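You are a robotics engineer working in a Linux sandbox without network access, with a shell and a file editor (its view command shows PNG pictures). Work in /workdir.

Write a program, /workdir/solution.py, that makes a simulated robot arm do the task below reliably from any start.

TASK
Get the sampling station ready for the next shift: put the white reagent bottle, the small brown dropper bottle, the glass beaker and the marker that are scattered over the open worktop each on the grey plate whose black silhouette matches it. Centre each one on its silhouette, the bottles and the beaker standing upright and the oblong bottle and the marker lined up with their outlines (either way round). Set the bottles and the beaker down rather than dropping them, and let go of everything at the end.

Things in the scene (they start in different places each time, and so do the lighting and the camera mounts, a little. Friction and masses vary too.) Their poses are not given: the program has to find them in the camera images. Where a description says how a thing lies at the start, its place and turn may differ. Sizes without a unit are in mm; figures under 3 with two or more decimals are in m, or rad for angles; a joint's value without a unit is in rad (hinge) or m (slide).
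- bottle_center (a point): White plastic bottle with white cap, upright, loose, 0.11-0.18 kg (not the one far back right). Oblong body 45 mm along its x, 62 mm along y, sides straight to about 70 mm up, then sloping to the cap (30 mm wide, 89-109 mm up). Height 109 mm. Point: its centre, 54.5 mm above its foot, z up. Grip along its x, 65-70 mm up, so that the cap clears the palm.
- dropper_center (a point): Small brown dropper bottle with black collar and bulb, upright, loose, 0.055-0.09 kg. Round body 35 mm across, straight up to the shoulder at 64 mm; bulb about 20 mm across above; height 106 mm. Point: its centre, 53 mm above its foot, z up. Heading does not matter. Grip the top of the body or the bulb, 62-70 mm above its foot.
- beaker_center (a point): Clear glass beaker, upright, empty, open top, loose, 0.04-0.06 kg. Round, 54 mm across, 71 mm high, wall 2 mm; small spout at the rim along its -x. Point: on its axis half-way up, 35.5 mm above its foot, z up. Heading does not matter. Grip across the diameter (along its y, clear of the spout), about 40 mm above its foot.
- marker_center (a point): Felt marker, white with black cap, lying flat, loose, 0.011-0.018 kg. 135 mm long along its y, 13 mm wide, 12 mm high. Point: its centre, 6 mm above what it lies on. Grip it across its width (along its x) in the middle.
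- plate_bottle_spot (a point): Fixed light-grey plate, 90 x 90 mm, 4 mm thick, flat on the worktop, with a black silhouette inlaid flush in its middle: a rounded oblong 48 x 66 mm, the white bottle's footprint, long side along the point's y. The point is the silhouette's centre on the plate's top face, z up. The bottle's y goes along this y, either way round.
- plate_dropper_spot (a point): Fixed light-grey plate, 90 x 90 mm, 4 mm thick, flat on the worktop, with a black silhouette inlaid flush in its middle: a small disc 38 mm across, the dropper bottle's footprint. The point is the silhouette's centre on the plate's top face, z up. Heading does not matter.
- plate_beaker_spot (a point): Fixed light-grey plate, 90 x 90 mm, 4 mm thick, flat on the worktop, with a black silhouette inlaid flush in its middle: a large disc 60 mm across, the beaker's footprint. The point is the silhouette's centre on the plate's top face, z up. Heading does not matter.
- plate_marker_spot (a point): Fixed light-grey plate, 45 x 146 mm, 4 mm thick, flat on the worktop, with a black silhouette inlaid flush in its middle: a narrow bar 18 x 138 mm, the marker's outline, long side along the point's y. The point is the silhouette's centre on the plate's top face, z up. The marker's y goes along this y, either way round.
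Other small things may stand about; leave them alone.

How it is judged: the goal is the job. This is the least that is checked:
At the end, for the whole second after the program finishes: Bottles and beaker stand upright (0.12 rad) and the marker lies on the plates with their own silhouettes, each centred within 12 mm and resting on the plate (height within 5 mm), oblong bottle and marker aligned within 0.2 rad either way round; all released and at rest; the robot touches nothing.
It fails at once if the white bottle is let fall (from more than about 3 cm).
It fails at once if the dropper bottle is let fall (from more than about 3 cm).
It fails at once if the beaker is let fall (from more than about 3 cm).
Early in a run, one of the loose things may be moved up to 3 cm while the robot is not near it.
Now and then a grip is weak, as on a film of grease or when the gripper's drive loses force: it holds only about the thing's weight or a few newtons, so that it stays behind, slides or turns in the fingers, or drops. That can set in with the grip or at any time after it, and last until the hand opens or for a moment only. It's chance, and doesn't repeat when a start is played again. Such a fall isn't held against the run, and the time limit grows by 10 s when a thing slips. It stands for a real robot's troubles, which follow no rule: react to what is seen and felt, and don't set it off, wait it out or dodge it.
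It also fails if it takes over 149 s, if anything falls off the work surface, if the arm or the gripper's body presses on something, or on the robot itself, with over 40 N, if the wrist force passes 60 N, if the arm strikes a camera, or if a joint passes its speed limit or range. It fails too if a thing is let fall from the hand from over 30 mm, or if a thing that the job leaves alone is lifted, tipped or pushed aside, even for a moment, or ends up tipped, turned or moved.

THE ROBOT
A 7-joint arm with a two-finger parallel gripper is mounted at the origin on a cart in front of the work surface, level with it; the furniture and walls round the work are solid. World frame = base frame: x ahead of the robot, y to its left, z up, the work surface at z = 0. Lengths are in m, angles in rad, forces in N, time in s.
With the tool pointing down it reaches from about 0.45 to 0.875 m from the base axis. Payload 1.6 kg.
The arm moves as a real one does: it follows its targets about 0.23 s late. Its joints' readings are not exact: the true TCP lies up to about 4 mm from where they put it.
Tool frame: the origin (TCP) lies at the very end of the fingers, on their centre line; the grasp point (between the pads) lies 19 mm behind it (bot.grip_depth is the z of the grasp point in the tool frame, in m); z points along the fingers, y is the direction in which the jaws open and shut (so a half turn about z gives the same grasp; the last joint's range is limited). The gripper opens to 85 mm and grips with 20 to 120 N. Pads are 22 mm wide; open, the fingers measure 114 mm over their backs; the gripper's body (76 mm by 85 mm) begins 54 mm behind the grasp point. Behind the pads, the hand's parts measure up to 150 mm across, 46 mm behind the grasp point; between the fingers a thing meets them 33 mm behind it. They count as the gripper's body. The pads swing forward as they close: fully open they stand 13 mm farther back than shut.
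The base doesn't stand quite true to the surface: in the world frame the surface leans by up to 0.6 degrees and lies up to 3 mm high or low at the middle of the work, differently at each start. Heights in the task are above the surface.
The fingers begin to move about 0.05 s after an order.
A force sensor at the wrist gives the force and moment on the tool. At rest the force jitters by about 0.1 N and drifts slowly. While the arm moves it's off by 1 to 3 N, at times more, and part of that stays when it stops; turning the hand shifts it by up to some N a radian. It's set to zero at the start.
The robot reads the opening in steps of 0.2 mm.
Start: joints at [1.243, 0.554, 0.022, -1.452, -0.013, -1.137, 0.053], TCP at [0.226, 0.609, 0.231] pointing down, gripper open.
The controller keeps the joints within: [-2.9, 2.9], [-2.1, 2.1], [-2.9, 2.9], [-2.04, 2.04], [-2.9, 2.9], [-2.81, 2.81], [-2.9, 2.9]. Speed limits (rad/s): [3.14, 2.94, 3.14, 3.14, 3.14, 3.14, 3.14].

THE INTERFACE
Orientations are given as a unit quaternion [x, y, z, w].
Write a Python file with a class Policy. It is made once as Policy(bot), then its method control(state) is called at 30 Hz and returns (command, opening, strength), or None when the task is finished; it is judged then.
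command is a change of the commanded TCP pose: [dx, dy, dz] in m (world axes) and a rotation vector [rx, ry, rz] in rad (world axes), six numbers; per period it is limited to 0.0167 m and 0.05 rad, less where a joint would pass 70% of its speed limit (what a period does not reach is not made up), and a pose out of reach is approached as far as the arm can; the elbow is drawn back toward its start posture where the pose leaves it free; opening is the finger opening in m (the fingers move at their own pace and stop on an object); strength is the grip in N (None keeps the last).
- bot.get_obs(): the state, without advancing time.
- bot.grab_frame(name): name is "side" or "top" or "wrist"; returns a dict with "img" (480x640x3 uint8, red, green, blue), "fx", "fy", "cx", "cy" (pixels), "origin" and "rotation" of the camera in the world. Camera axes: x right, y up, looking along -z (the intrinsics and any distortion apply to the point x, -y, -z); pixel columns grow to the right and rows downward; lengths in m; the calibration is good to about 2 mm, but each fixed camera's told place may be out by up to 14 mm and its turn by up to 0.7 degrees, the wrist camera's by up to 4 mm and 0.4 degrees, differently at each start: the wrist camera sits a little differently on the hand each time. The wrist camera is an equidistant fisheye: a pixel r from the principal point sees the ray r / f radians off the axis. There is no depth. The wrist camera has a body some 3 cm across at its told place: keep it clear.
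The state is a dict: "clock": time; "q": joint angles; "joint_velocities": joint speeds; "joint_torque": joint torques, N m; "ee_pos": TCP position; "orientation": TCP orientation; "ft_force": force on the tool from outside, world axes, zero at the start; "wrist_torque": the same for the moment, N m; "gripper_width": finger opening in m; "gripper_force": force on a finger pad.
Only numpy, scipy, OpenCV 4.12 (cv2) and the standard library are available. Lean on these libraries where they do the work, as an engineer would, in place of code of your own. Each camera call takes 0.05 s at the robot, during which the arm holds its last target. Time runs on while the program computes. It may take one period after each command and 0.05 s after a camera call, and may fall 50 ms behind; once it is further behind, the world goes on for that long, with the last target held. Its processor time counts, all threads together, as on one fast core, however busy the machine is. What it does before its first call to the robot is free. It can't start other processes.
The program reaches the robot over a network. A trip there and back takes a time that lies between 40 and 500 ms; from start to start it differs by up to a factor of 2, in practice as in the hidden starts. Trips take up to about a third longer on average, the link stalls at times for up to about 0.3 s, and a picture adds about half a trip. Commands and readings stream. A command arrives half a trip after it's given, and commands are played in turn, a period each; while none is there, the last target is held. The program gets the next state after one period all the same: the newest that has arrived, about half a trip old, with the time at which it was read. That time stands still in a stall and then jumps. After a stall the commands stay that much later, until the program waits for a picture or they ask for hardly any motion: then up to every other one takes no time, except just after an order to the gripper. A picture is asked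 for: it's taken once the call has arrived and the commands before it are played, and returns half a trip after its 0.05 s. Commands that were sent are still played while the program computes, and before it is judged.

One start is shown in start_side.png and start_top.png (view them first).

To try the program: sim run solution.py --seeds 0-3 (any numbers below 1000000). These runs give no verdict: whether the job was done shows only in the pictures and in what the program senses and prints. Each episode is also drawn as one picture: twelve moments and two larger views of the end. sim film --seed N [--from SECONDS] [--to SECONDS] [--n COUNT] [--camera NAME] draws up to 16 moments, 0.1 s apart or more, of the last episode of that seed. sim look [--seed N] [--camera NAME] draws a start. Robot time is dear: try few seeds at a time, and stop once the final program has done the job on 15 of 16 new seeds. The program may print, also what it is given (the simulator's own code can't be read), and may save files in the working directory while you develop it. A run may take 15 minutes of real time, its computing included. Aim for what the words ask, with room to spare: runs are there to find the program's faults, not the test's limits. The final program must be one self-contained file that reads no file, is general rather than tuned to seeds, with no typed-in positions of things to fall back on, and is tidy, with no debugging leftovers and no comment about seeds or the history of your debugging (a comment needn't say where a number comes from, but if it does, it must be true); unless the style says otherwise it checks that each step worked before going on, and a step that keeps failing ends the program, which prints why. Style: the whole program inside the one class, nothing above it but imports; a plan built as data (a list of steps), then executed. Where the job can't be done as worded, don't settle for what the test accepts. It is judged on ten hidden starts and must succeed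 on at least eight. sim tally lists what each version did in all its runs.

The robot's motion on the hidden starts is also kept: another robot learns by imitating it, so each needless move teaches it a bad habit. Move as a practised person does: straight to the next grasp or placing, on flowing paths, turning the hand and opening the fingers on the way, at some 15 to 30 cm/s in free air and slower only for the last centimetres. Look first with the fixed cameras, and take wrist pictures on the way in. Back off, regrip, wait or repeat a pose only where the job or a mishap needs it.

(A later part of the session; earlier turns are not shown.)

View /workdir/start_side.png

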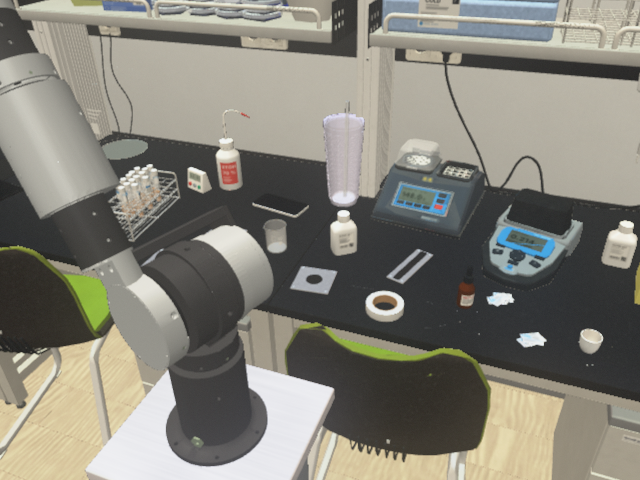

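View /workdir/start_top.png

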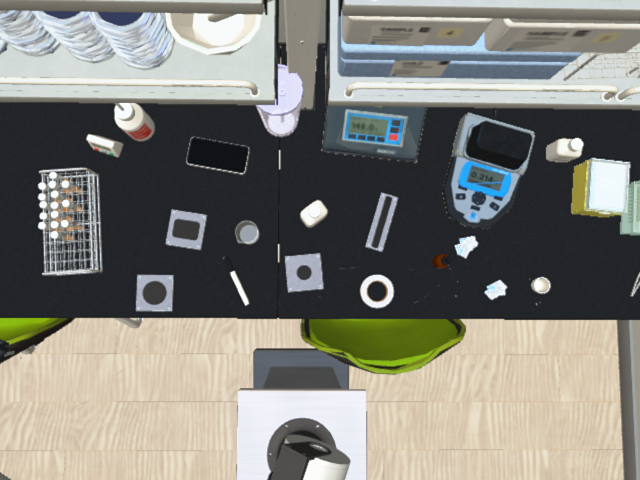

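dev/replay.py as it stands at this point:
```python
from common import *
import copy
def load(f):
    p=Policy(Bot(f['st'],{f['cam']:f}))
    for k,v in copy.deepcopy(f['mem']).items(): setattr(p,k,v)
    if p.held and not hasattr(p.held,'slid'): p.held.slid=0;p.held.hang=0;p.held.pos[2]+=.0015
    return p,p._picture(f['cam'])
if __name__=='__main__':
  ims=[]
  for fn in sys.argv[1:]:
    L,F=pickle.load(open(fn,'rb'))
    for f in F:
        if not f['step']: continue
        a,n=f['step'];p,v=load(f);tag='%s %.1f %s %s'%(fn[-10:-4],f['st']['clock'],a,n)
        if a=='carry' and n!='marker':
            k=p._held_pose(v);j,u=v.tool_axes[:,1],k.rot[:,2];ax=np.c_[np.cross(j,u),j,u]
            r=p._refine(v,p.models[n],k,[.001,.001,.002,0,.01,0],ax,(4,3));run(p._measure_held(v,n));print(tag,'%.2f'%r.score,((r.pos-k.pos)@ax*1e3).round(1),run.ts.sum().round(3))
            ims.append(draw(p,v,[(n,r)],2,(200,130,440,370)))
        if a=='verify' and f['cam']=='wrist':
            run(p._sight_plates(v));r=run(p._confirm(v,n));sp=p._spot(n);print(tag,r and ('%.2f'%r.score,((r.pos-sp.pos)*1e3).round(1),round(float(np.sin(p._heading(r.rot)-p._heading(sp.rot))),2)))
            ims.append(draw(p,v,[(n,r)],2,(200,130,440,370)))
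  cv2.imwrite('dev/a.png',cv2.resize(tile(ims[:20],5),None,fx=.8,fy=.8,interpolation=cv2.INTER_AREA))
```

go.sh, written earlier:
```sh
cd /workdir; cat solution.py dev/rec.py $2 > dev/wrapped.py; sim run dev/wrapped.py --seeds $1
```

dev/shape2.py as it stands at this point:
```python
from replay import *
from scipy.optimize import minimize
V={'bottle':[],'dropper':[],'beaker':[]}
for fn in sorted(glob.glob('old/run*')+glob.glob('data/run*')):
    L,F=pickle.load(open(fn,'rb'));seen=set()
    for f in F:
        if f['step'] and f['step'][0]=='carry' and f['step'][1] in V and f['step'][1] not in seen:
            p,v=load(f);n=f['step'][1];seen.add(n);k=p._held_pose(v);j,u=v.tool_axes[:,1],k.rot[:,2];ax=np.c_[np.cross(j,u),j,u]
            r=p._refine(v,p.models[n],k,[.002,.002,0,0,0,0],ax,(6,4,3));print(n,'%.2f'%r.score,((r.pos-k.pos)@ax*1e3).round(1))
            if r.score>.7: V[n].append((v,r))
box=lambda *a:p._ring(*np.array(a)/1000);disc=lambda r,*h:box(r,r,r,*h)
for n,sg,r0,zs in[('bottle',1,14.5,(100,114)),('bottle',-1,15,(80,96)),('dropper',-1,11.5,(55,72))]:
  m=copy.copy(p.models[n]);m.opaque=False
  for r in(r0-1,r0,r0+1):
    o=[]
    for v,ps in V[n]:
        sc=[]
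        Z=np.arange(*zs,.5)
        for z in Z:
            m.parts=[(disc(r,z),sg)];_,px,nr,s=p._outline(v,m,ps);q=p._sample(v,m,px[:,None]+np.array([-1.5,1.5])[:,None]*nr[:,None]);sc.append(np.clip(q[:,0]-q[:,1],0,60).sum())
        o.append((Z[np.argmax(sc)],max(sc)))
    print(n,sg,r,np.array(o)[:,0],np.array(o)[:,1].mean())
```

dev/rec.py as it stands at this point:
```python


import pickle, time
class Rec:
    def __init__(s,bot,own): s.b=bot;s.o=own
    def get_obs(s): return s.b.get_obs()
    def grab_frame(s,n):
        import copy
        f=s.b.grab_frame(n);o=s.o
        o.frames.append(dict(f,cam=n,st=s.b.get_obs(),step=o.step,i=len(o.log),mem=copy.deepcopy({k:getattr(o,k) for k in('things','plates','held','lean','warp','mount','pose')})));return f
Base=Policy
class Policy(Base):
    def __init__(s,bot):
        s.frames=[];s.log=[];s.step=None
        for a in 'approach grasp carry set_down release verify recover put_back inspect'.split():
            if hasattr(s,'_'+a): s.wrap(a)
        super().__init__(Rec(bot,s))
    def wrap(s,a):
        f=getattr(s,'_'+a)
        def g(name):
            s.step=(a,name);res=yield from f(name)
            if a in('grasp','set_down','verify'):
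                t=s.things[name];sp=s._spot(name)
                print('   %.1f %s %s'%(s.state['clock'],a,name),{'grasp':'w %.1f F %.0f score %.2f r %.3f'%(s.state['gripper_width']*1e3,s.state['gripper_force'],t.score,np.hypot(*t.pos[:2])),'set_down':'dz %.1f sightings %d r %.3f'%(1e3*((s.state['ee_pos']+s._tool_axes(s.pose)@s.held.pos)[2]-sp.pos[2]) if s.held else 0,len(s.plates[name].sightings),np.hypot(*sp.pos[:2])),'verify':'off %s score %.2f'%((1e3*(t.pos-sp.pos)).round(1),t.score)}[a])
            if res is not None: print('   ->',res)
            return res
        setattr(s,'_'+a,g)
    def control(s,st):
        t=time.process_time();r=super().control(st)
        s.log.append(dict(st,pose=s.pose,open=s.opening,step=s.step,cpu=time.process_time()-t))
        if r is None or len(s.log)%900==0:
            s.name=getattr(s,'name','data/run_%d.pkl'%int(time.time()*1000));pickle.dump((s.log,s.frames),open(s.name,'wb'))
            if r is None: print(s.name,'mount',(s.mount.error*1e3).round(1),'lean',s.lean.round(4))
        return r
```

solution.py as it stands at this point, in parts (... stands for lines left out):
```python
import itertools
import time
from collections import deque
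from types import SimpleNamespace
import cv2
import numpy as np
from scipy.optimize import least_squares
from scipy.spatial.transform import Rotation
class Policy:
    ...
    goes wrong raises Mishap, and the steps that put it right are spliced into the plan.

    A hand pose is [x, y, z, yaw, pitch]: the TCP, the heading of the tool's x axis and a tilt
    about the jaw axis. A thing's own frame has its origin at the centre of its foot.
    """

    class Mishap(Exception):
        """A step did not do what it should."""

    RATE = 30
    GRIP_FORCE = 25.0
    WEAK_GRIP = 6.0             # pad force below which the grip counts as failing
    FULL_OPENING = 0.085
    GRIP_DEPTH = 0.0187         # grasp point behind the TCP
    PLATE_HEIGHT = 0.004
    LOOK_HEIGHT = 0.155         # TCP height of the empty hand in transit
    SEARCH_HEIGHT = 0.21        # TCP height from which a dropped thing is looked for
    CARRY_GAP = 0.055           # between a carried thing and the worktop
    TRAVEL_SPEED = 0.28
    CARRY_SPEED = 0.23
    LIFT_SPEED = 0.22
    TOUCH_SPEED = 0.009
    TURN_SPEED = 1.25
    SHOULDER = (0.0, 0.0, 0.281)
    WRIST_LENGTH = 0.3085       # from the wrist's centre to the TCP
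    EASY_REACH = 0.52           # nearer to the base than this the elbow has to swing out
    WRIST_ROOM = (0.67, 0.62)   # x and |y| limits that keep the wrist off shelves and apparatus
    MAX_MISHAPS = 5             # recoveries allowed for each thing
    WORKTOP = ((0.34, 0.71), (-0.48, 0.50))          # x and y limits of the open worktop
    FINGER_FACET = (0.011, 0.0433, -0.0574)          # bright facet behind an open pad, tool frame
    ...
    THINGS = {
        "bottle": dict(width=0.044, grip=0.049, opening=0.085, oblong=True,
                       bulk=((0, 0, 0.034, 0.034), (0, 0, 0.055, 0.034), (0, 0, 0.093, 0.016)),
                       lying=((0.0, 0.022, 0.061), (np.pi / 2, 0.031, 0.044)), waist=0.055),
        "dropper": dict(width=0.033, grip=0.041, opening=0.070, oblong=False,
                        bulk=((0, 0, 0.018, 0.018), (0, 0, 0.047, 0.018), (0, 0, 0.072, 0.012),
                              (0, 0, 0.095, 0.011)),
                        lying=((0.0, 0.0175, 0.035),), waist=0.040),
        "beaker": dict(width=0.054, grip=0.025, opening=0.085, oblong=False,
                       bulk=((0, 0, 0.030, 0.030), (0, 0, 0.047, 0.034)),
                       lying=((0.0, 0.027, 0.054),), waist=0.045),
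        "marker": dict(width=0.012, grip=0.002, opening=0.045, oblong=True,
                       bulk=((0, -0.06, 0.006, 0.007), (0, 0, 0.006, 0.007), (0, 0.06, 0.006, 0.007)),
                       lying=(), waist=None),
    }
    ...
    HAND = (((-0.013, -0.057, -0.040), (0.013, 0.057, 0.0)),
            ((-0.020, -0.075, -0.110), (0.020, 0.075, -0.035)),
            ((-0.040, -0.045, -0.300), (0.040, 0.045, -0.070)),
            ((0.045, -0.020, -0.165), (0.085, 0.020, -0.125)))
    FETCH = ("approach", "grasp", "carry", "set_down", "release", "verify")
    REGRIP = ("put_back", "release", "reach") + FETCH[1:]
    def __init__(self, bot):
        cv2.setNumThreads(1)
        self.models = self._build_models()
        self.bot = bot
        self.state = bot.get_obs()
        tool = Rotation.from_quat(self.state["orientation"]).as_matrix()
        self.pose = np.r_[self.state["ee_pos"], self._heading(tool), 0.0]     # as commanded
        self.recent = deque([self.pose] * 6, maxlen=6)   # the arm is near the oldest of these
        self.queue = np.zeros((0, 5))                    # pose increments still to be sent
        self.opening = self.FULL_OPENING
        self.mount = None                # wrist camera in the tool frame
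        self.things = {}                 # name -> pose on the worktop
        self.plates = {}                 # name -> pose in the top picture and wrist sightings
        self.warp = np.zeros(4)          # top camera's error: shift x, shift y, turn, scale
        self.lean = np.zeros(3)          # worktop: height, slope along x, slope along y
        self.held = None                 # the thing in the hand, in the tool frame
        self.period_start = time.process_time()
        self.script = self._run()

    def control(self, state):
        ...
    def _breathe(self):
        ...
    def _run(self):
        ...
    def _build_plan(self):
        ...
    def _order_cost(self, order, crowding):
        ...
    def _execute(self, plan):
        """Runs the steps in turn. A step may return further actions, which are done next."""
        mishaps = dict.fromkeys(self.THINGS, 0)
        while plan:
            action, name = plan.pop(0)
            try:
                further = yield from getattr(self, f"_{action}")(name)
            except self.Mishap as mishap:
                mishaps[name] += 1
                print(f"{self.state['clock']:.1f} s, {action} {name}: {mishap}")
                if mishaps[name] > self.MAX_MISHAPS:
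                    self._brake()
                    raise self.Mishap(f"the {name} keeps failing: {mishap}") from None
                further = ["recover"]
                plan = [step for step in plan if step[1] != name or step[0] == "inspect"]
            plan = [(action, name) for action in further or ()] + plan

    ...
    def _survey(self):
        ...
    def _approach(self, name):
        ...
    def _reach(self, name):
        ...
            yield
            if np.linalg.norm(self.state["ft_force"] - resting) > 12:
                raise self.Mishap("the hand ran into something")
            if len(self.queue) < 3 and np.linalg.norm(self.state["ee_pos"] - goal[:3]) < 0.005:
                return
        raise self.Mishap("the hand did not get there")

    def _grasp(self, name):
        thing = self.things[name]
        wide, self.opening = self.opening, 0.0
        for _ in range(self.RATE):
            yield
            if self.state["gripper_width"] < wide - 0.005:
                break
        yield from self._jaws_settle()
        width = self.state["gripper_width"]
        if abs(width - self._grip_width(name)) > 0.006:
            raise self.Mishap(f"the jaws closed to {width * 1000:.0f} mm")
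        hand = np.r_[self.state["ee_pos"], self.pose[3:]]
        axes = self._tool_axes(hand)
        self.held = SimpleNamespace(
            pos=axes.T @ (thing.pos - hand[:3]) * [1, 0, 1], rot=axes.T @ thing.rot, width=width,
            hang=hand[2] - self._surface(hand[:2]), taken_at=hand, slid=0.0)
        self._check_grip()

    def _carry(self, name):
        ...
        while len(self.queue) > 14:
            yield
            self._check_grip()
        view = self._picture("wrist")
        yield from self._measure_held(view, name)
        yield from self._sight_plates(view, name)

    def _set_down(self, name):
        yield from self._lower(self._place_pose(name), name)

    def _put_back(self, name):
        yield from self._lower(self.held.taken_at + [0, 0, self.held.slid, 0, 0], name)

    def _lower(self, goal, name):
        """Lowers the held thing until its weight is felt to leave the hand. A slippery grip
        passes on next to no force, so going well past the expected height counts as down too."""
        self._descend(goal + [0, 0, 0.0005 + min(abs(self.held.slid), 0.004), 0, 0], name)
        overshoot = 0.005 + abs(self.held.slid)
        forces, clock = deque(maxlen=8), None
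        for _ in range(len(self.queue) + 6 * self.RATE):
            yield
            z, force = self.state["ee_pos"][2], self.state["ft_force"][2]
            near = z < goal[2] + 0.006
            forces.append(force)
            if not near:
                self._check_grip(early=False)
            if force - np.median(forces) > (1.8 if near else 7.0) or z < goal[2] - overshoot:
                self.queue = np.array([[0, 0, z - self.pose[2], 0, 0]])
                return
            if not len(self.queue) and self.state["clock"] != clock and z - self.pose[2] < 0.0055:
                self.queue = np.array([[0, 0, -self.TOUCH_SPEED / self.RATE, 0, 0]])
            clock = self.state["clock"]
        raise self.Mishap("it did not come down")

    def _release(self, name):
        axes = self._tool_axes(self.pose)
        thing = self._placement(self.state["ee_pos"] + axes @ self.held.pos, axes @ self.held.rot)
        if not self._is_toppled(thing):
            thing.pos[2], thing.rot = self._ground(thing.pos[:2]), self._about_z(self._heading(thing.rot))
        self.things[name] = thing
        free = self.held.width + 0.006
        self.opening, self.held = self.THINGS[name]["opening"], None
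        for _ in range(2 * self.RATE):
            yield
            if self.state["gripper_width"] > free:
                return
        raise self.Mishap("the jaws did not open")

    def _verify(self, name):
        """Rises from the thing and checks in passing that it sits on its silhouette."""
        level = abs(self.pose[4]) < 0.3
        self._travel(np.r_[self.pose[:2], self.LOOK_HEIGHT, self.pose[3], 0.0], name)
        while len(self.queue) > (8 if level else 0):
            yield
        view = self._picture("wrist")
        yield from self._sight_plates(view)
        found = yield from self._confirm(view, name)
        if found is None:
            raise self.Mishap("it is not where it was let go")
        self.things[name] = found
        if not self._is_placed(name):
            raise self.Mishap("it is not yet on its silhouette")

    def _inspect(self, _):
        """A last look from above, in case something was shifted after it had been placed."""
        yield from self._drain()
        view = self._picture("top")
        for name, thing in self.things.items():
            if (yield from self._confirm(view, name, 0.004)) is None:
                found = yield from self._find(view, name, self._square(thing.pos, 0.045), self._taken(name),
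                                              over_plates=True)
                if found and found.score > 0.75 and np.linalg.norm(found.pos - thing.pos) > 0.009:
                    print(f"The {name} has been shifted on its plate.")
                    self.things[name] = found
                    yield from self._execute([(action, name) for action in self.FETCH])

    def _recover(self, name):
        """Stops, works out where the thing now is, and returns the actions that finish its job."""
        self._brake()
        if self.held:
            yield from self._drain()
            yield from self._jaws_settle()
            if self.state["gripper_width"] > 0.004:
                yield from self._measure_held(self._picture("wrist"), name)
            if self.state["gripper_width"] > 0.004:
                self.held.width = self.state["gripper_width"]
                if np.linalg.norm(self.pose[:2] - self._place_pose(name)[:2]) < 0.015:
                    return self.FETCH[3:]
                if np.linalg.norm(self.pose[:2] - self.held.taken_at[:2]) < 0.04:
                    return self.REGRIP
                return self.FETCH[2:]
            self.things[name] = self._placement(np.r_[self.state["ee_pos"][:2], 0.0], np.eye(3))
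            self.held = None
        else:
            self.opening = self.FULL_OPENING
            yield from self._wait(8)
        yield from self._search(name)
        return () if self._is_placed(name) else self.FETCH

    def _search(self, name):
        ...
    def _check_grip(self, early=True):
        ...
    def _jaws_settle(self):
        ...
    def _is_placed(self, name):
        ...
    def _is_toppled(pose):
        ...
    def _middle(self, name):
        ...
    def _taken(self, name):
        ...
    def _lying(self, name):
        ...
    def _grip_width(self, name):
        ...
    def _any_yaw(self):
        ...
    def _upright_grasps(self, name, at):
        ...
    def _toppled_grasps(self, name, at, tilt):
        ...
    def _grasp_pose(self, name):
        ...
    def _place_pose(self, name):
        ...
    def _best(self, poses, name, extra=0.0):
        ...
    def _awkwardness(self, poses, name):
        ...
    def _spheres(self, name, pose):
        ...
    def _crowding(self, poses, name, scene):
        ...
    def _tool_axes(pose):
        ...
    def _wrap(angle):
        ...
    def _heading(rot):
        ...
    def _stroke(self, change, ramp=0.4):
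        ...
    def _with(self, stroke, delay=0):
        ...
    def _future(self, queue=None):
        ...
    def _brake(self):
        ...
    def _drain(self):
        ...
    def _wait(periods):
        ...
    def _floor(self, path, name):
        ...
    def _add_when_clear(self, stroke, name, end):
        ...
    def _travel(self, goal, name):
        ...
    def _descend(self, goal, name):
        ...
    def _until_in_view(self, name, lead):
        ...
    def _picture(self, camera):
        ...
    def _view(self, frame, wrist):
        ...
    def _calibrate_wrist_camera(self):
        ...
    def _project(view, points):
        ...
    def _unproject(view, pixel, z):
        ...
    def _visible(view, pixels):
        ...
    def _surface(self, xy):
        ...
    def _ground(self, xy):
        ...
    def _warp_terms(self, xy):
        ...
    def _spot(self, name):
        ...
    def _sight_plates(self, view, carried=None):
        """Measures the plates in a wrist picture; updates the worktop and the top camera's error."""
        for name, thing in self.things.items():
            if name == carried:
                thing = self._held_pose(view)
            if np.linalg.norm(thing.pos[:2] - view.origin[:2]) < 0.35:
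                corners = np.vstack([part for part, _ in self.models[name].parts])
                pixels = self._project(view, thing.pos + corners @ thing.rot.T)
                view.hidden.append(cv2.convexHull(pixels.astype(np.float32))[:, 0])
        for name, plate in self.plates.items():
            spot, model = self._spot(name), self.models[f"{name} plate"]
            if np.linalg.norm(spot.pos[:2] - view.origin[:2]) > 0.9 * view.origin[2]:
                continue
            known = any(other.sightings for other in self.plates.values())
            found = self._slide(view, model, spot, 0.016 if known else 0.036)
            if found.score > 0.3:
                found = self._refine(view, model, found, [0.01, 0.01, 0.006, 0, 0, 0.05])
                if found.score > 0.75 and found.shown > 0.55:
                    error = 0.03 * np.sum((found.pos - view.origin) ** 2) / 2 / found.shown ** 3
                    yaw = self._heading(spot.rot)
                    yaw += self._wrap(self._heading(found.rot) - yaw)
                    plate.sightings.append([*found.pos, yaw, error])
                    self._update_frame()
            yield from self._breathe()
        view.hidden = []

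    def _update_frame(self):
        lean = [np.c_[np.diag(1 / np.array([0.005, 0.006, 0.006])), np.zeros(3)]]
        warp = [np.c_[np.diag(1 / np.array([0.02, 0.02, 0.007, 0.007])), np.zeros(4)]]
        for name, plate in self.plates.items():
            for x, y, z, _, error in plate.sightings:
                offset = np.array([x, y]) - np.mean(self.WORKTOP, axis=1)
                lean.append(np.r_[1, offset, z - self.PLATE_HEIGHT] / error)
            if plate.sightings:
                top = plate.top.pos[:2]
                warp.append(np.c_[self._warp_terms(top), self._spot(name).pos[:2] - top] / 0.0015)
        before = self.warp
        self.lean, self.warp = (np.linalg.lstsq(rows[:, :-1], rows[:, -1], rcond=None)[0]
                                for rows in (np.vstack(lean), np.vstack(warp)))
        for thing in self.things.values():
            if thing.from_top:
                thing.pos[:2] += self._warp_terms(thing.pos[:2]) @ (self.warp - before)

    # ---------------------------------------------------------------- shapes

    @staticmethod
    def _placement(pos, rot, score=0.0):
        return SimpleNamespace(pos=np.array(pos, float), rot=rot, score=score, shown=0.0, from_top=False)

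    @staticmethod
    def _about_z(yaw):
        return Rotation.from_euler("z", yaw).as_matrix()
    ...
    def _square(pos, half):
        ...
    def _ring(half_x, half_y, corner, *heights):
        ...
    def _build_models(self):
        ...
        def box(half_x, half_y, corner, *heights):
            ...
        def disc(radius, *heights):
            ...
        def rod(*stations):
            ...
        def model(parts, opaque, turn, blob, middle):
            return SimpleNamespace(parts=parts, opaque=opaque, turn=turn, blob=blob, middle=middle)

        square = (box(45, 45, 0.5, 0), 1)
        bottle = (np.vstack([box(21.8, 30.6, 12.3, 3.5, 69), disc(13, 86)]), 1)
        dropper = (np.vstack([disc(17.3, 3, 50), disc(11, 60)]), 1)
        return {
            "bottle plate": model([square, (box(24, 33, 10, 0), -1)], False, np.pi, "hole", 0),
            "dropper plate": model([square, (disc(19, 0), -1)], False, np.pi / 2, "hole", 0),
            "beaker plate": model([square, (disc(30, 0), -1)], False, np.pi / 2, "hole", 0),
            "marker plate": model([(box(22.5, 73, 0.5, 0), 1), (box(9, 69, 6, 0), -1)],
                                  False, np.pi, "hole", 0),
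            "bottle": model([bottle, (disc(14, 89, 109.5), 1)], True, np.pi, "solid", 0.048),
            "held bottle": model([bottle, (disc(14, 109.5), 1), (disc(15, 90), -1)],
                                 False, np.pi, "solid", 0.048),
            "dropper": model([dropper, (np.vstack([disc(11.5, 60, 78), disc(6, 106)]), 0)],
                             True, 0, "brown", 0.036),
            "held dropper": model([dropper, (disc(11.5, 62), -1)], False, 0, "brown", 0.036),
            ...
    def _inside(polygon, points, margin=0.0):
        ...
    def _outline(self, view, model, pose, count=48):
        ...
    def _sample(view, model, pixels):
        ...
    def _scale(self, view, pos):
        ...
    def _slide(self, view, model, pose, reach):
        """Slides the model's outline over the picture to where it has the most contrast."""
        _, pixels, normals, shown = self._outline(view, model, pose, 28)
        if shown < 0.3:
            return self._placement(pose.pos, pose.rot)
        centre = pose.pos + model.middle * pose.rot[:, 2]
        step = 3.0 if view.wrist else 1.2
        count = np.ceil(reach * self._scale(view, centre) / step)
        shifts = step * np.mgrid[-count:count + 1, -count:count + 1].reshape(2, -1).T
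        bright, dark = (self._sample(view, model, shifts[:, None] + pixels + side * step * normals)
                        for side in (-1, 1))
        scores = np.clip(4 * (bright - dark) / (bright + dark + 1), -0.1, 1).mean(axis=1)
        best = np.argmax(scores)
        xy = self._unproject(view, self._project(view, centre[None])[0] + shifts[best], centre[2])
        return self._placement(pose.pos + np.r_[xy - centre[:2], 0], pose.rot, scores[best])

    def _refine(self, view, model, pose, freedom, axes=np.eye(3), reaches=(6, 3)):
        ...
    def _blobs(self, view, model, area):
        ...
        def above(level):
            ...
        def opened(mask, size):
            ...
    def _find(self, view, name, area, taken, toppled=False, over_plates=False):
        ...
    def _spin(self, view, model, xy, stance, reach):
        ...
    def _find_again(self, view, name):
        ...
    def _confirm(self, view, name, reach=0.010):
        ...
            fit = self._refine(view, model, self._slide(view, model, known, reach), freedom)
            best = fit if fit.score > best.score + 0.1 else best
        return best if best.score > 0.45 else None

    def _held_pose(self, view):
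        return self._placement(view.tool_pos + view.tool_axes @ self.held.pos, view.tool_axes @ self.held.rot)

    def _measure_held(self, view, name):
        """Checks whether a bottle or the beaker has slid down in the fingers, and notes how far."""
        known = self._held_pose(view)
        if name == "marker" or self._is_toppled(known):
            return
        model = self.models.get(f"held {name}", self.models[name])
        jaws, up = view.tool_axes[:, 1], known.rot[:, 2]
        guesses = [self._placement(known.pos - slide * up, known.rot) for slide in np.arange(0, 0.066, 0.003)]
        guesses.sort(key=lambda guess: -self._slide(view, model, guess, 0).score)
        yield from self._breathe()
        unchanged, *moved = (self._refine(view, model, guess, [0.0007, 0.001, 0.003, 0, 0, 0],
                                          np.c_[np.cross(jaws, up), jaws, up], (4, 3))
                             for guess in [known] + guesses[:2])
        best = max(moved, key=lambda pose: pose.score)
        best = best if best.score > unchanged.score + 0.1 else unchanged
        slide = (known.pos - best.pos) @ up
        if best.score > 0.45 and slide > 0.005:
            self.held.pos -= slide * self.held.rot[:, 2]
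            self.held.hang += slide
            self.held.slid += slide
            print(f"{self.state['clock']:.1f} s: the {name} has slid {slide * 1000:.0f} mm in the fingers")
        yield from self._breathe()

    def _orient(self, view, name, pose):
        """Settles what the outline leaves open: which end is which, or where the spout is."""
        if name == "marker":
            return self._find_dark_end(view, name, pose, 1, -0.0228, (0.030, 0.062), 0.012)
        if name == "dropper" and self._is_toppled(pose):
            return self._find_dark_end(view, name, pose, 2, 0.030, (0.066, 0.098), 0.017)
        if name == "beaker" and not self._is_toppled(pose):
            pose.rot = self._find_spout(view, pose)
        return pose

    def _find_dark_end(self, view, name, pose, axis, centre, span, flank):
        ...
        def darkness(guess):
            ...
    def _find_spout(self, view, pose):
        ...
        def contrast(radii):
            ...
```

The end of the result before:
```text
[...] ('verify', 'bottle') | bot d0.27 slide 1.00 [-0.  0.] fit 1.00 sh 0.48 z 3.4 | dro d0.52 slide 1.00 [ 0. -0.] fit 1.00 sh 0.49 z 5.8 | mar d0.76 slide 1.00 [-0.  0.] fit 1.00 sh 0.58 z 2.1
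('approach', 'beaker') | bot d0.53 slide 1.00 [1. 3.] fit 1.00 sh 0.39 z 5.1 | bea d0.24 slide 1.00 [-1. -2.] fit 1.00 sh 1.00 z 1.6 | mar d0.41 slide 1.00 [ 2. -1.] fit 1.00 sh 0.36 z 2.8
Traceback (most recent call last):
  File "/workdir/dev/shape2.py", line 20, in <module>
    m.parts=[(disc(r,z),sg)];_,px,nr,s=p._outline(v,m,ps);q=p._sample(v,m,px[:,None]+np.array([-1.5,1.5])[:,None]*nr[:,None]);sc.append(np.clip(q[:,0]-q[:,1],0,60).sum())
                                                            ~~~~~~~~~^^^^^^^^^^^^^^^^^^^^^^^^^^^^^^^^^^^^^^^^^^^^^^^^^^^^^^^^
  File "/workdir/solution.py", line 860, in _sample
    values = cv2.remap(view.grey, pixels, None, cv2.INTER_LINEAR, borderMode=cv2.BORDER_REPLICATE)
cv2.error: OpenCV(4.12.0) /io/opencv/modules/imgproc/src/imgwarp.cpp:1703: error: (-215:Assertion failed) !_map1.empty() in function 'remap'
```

```bash
cd /workdir; sed -i 's/;q=p._sample(v,m,px\[:,None\]+np.array(\[-1.5,1.5\])\[:,None\]\*nr\[:,None\]);/;q=p._sample(v,m,px[:,None]+np.array([-1.5,1.5])[:,None]*nr[:,None]) if len(px) else np.zeros((1,2));/' dev/shape2.py; python3 dev/shape2.py | tail -9; wc solution.py
```

```text
bottle 1 13.5 [103.5 102.  100.  106.5 108.5 104.5 106.5] 866.3772844587054
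bottle 1 14.5 [105.  104.  102.  109.  110.  106.5 108.5] 835.7108503069196
bottle 1 15.5 [106.5 106.  104.  111.  112.  108.5 110.5] 790.5620553152902
bottle -1 14 [85.  84.  81.  88.5 90.  86.5 89. ] 1085.481157575335
bottle -1 15 [87.5 86.5 84.  91.5 93.  89.  91.5] 1181.3955252511162
bottle -1 16 [89.5 89.  87.5 94.  95.  91.  93.5] 1030.5890851702009
dropper -1 10.5 [65.  58.5 65.  61.5 64.  64.5 66.  66. ] 1560.681167602539
dropper -1 11.5 [69.5 62.5 66.5 66.  67.5 69.  70.  69.5] 1247.8948059082031
dropper -1 12.5 [71.5 66.  70.5 68.  70.  71.5 71.5 71.5] 998.0214767456055
 1094  6274 57908 solution.py
```

```bash
cd /workdir; python3 - <<'E'
s=open('solution.py').read()
def rep(a,b):
    global s
    assert a in s,a
    s=s.replace(a,b)
rep('''        """A step did not do what it should."""
''','''        """A step did not do what it should; remedy lists the actions to take instead."""

        def __init__(self, why, remedy=("recover",)):
            super().__init__(why)
            self.remedy = remedy
''')
rep('further = ["recover"]','further = mishap.remedy')
rep('"it is not yet on its silhouette")','"it is not yet on its silhouette", self.FETCH)')
rep("GRIP_FORCE = 25.0","GRIP_FORCE = 20.0");rep("WEAK_GRIP = 6.0 ","WEAK_GRIP = 5.0 ");rep("TOUCH_SPEED = 0.009","TOUCH_SPEED = 0.007")
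rep("(disc(14, 109.5), 1), (disc(15, 90), -1)","(disc(14, 106), 1), (disc(15, 89), -1)")
rep("(disc(11.5, 62), -1)","(disc(10.5, 64.5), -1)")
rep('''        self.held = None                 # the thing''','''        self.touches = []                # (offset, rise) of the worktop, felt from pick to place
        self.held = None                 # the thing''')
rep('''    def _grasp(self, name):
        thing = self.things[name]
        wide, self.opening = self.opening, 0.0
''','''    def _grasp(self, name):
        """Closes the jaws. A picture taken meanwhile shows how the thing looks when held well."""
        thing = self.things[name]
        wide, self.opening = self.opening, 0.0
        yield from self._wait(2)
        view = self._picture("wrist")
        view.gap = self._grip_width(name)
        seen = self._fit_held(view, name, thing, (7, 4, 3))
''')
rep('''            hang=hand[2] - self._surface(hand[:2]), taken_at=hand, slid=0.0)''','''            bias=axes.T @ (seen.pos - thing.pos) * [1, 0, 1], score=seen.score,
            hang=hand[2] - self._surface(hand[:2]), taken_at=hand, slid=0.0)''')
a=s.index("    def _measure_held(");b=s.index("    def _orient(")
s=s[:a]+'''    def _fit_held(self, view, name, pose, reaches=(4, 3)):
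        """Fits a thing that is between the fingers, where its cap or collar shows up close."""
        jaws, up = view.tool_axes[:, 1], pose.rot[:, 2]
        return self._refine(view, self.models.get(f"held {name}", self.models[name]), pose,
                            [0.0007, 0.002, 0.003, 0, 0, 0], np.c_[np.cross(jaws, up), jaws, up], reaches)

    def _measure_held(self, view, name):
        """Checks whether a bottle or the beaker has slid down in the fingers, and notes how far."""
        known = self._held_pose(view)
        if name == "marker" or self._is_toppled(known):
            return
        model, up = self.models.get(f"held {name}", self.models[name]), known.rot[:, 2]
        known.pos += view.tool_axes @ self.held.bias
        guesses = [self._placement(known.pos - slide * up, known.rot) for slide in np.arange(0, 0.066, 0.003)]
        guesses.sort(key=lambda guess: -self._slide(view, model, guess, 0).score)
        yield from self._breathe()
        unchanged, *moved = (self._fit_held(view, name, guess) for guess in [known] + guesses[:2])
        best = max(moved, key=lambda pose: pose.score)
        best = best if best.score > unchanged.score + 0.1 else unchanged
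        slide = (known.pos - best.pos) @ up
        if best.score > 0.55 * self.held.score and slide > 0.004:
            self.held.pos -= slide * self.held.rot[:, 2]
            self.held.hang += slide
            self.held.slid += slide
            print(f"{self.state['clock']:.1f} s: the {name} has slid {slide * 1000:.0f} mm in the fingers")
        yield from self._breathe()

'''+s[b:]
a=s.index("    def _set_down(");b=s.index("    def _release(")
s=s[:a]+'''    def _set_down(self, name):
        goal = self._place_pose(name)
        felt = yield from self._lower(goal, name)
        error = self.state["ee_pos"][2] - goal[2]
        if felt and not self.held.slid and abs(goal[4]) < 0.05 and abs(error) < 0.006:
            source = self.held.taken_at[:2]
            self.touches.append((goal[:2] - source, self._surface(goal[:2]) - self._surface(source) + error))
            self._update_frame()

    def _put_back(self, name):
        yield from self._lower(self.held.taken_at + [0, 0, self.held.slid, 0, 0], name)

    def _lower(self, goal, name):
        """Lowers the held thing until it is down; returns whether the touch was felt. A weak or
        slippery grip passes on next to no force, so going past the expected height counts too."""
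        self._descend(goal + [0, 0, 0.0005 + min(self.held.slid, 0.003), 0, 0], name)
        lowest = goal[2] - 0.005 - self.held.slid / 2
        forces, clock = deque(maxlen=8), None
        for _ in range(len(self.queue) + 6 * self.RATE):
            yield
            z, force = self.state["ee_pos"][2], self.state["ft_force"][2]
            near = z < goal[2] + 0.006
            if not near:
                self._check_grip(early=False)
            forces.append(force)
            felt = force - np.median(forces) > (1.6 if near else 5.0)
            if felt or z < lowest:
                self.queue = np.array([[0, 0, z + 0.0005 - self.pose[2], 0, 0]])
                return felt
            pace = 1 if self.state["gripper_force"] > self.WEAK_GRIP else 3
            if not len(self.queue) and self.state["clock"] != clock and z - self.pose[2] < 0.005 * pace:
                self.queue = np.array([[0, 0, -pace * self.TOUCH_SPEED / self.RATE, 0, 0]])
            clock = self.state["clock"]
        raise self.Mishap("it did not come down")

'''+s[b:]
a=s.index("    def _inspect(");b=s.index("    def _recover(")
s=s[:a]+'''    def _inspect(self, name):
        """A last look from above at the first thing placed, which may have been shifted since."""
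        yield from self._drain()
        view, thing = self._picture("top"), self.things[name]
        if (yield from self._confirm(view, name, 0.004)) is None:
            found = yield from self._find(view, name, self._square(thing.pos, 0.045), self._taken(name),
                                          over_plates=True)
            if found and found.score > 0.75 and np.linalg.norm(found.pos - thing.pos) > 0.009:
                self.things[name] = found
                raise self.Mishap("it has been shifted", self.FETCH)

'''+s[b:]
rep('''            if found.score > 0.3:
                found = self._refine(view, model, found, [0.01, 0.01, 0.006, 0, 0, 0.05])
                if found.score > 0.75 and found.shown > 0.55:
                    error = 0.03 * np.sum((found.pos - view.origin) ** 2) / 2 / found.shown ** 3
''','''            if found.score > 0.6:
                found = self._refine(view, model, found, [0.01, 0.01, 0.006 * (found.shown > 0.6), 0, 0, 0.05])
                if found.score > 0.8 and found.shown > 0.3:
                    error = 0.015 * np.sum((found.pos - view.origin) ** 2) / found.shown ** 2
''')
rep('''        return self._placement(pose.pos + np.r_[xy - centre[:2], 0], pose.rot, scores[best])''','''        return self._placement(pose.pos + np.r_[xy - centre[:2], 0], pose.rot, scores[best], shown)''')
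rep("def _placement(pos, rot, score=0.0):","def _placement(pos, rot, score=0.0, shown=0.0):");rep("shown=0.0, from_top=False","shown=shown, from_top=False")
rep("0.016 if known else 0.036","0.018 if known else 0.036");rep("> 0.9 * view.origin[2]","> view.origin[2]")
rep('''        for name, plate in self.plates.items():
            for x, y, z, _, error''','''        lean += [np.r_[0, offset, rise] / 0.001 for offset, rise in self.touches]
        for name, plate in self.plates.items():
            for x, y, z, _, error''')
rep('''    def _update_frame(self):
''','''    def _update_frame(self):
        """Least-squares fits, each with a prior, of the worktop's plane and the top camera's error."""
''')
rep('''                top = plate.top.pos[:2]
                warp.append(np.c_[self._warp_terms(top), self._spot(name).pos[:2] - top] / 0.0015)''','''                top, error = plate.top.pos[:2], min(sighting[4] for sighting in plate.sightings)
                warp.append(np.c_[self._warp_terms(top), self._spot(name).pos[:2] - top] / min(error, 0.004))''')
open('solution.py','w').write(s)
s=open('dev/rec.py').read().replace("'mount','pose')","'mount','pose','touches')");open('dev/rec.py','w').write(s)
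E
cat > dev/topple.py <<'E'


class Policy(Policy):
    """Test rig: after the first grasp of each tall thing, lay it over, then let the program cope."""
    def _build_plan(s):
        s.done=set();s.rng=np.random.default_rng(int(abs(s.things['bottle'].pos[1])*1e4))
        plan=super()._build_plan();out=[]
        for a,n in plan:
            if n=='marker': continue
            out.append((a,n))
            if a=='grasp': out.append(('tip',n))
        return out
    def _tip(s,name):
        s.step=('tip',name)
        base=s.held.taken_at.copy();foot=s.things[name].pos.copy()
        half={'bottle':.027,'dropper':.0175,'beaker':.026}[name];ang={'bottle':.75,'dropper':.7,'beaker':.95}[name]
        best=None
        for sg in(1,-1):
            q=base.copy();q[4]=sg*ang;d=sg*np.array([np.cos(q[3]),np.sin(q[3]),0])
            q[:3]=foot+[0,0,half*np.sin(ang)+.004]-s._tool_axes(q)@s.held.pos-d*.02
            c=s._awkwardness(q[None],name)[0]
            if best is None or c<best[0]: best=(c,q)
        print('   tip cost',round(best[0],1),best[1].round(2))
        if best[0]>25: return
        q=best[1]
        s.queue=s._with(s._stroke([0,0,.03,0,0]));yield from s._drain()
        s.queue=s._with(s._stroke(q+[0,0,.01,0,0]-s.pose));yield from s._drain()
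        s.queue=s._with(s._stroke([0,0,-.01,0,0]));yield from s._drain();yield from s._wait(12)
        s.opening=.085;yield from s._wait(15);s.held=None
        raise s.Mishap('tipped on purpose')
E
mv data/run* old/; bash dev/go.sh 9-10 dev/topple.py
```

```text
seed 9: ran (56.0 s, 0.62 s of it while the program computed)
  peaks (forces smoothed over 0.04 s; joint_speed as a share of its limit): {'wrist_N': 19.13, 'joint_speed': 0.44}
  printed:
       3.9 grasp bottle w 43.2 F 21 score 0.94 r 0.578
       tip cost 0.4 [0.43 0.38 0.06 2.51 0.75]
    7.4 s, tip bottle: tipped on purpose
       -> ('approach', 'grasp', 'carry', 'set_down', 'release', 'verify')
       13.4 grasp bottle w 44.1 F 22 score 0.95 r 0.581
       19.9 set_down bottle dz -0.1 sightings 0 r 0.625
    22.3 s, verify bottle: it is not yet on its silhouette
       24.6 grasp bottle w 43.4 F 20 score 0.56 r 0.622
       26.2 set_down bottle dz 2.6 sightings 3 r 0.625
       27.2 verify bottle off [0.  5.2 0. ] score 0.48
       30.0 grasp dropper w 31.2 F 20 score 0.94 r 0.452
       tip cost 0.2 [ 0.46  0.    0.05 -1.13  0.7 ]
    33.3 s, tip dropper: tipped on purpose
       -> ('approach', 'grasp', 'carry', 'set_down', 'release', 'verify')
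       39.0 grasp dropper w 33.0 F 21 score 0.85 r 0.458
       45.1 set_down dropper dz -4.6 sightings 0 r 0.531
       47.5 verify dropper off [-2.3  1.6 -0. ] score 0.50
       50.9 grasp beaker w 53.8 F 21 score 0.88 r 0.602
       tip cost 74.1 [ 0.55 -0.25  0.04 -0.57  0.95]
       53.1 set_down beaker dz 0.7 sightings 7 r 0.498
       54.2 verify beaker off [ 0.3 -0.4  0. ] score 0.61
    Done: every thing is on its plate.
    data/run_1799221970805.pkl mount [-0.5 -2.2  0.3] lean [ 0.0014 -0.0037 -0.0038]
seed 10: ran (50.78 s, 0.66 s of it while the program computed)
  peaks (forces smoothed over 0.04 s; joint_speed as a share of its limit): {'wrist_N': 12.62, 'joint_speed': 0.65}
  printed:
       5.1 grasp dropper w 32.0 F 19 score 1.00 r 0.421
       tip cost 0.2 [0.42 0.02 0.05 1.22 0.7 ]
    8.5 s, tip dropper: tipped on purpose
       -> ('approach', 'grasp', 'carry', 'set_down', 'release', 'verify')
       14.2 grasp dropper w 33.0 F 23 score 0.98 r 0.418
       19.7 set_down dropper dz -1.4 sightings 1 r 0.432
       22.1 verify dropper off [-3.4 -3.4 -0. ] score 0.50
       25.1 grasp bottle w 43.2 F 21 score 0.76 r 0.624
       tip cost 103.5 [ 0.61  0.01  0.06 -0.16 -0.75]
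       28.7 set_down bottle dz 1.1 sightings 1 r 0.663
       29.7 verify bottle off [0.9 0.6 0. ] score 0.63
       32.5 grasp beaker w 53.8 F 20 score 0.88 r 0.605
       tip cost 9.7 [ 0.58  0.15  0.04  1.01 -0.95]
    36.3 s, tip beaker: tipped on purpose
       -> ('approach', 'grasp', 'carry', 'set_down', 'release', 'verify')
       42.2 grasp beaker w 57.0 F 21 score 0.77 r 0.613
       47.0 set_down beaker dz 6.0 sightings 5 r 0.533
       49.3 verify beaker off [-1.2 -1.9  0. ] score 0.81
    Done: every thing is on its plate.
    data/run_1799221956983.pkl mount [ 1.6  1.7 -2.7] lean [ 0.0015 -0.0047  0.0038]
seed 9 drawn, picture: /workdir/pics/film_14_9.png
seed 10 drawn, picture: /workdir/pics/film_14_10.png
2 run
```

```bash
cd /workdir; cat > dev/fr3.py <<'E'
from replay import *
ims=[]
for fn in sys.argv[1:]:
  L,F=pickle.load(open(fn,'rb'));on=None
  for f,g in zip(F,F[1:]+F[-1:]):
    if not f['step']: continue
    a,n=f['step']
    if a=='recover': on=n
    if n==on and a in('recover','verify','carry','approach') and f['cam']=='wrist':
        p,v=load(f);ps=p._held_pose(v) if p.held else g['mem']['things'][n]
        c=np.clip(p._project(v,ps.pos[None]+.04*ps.rot[:,2])[0].astype(int),110,[530,370])
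        im=cv2.resize(draw(p,v,[(n,ps)],2,(c[0]-110,c[1]-110,c[0]+110,c[1]+110)),(380,380),interpolation=cv2.INTER_AREA);cv2.putText(im,'%.1f %s'%(f['st']['clock'],f['step']),(5,20),0,.6,(0,255,0),2);ims.append(im)
cv2.imwrite('dev/a.png',tile(ims[:20],5))
E
python3 dev/fr3.py data/run*
```

View /workdir/dev/a.png

View /workdir/pics/film_14_9.png

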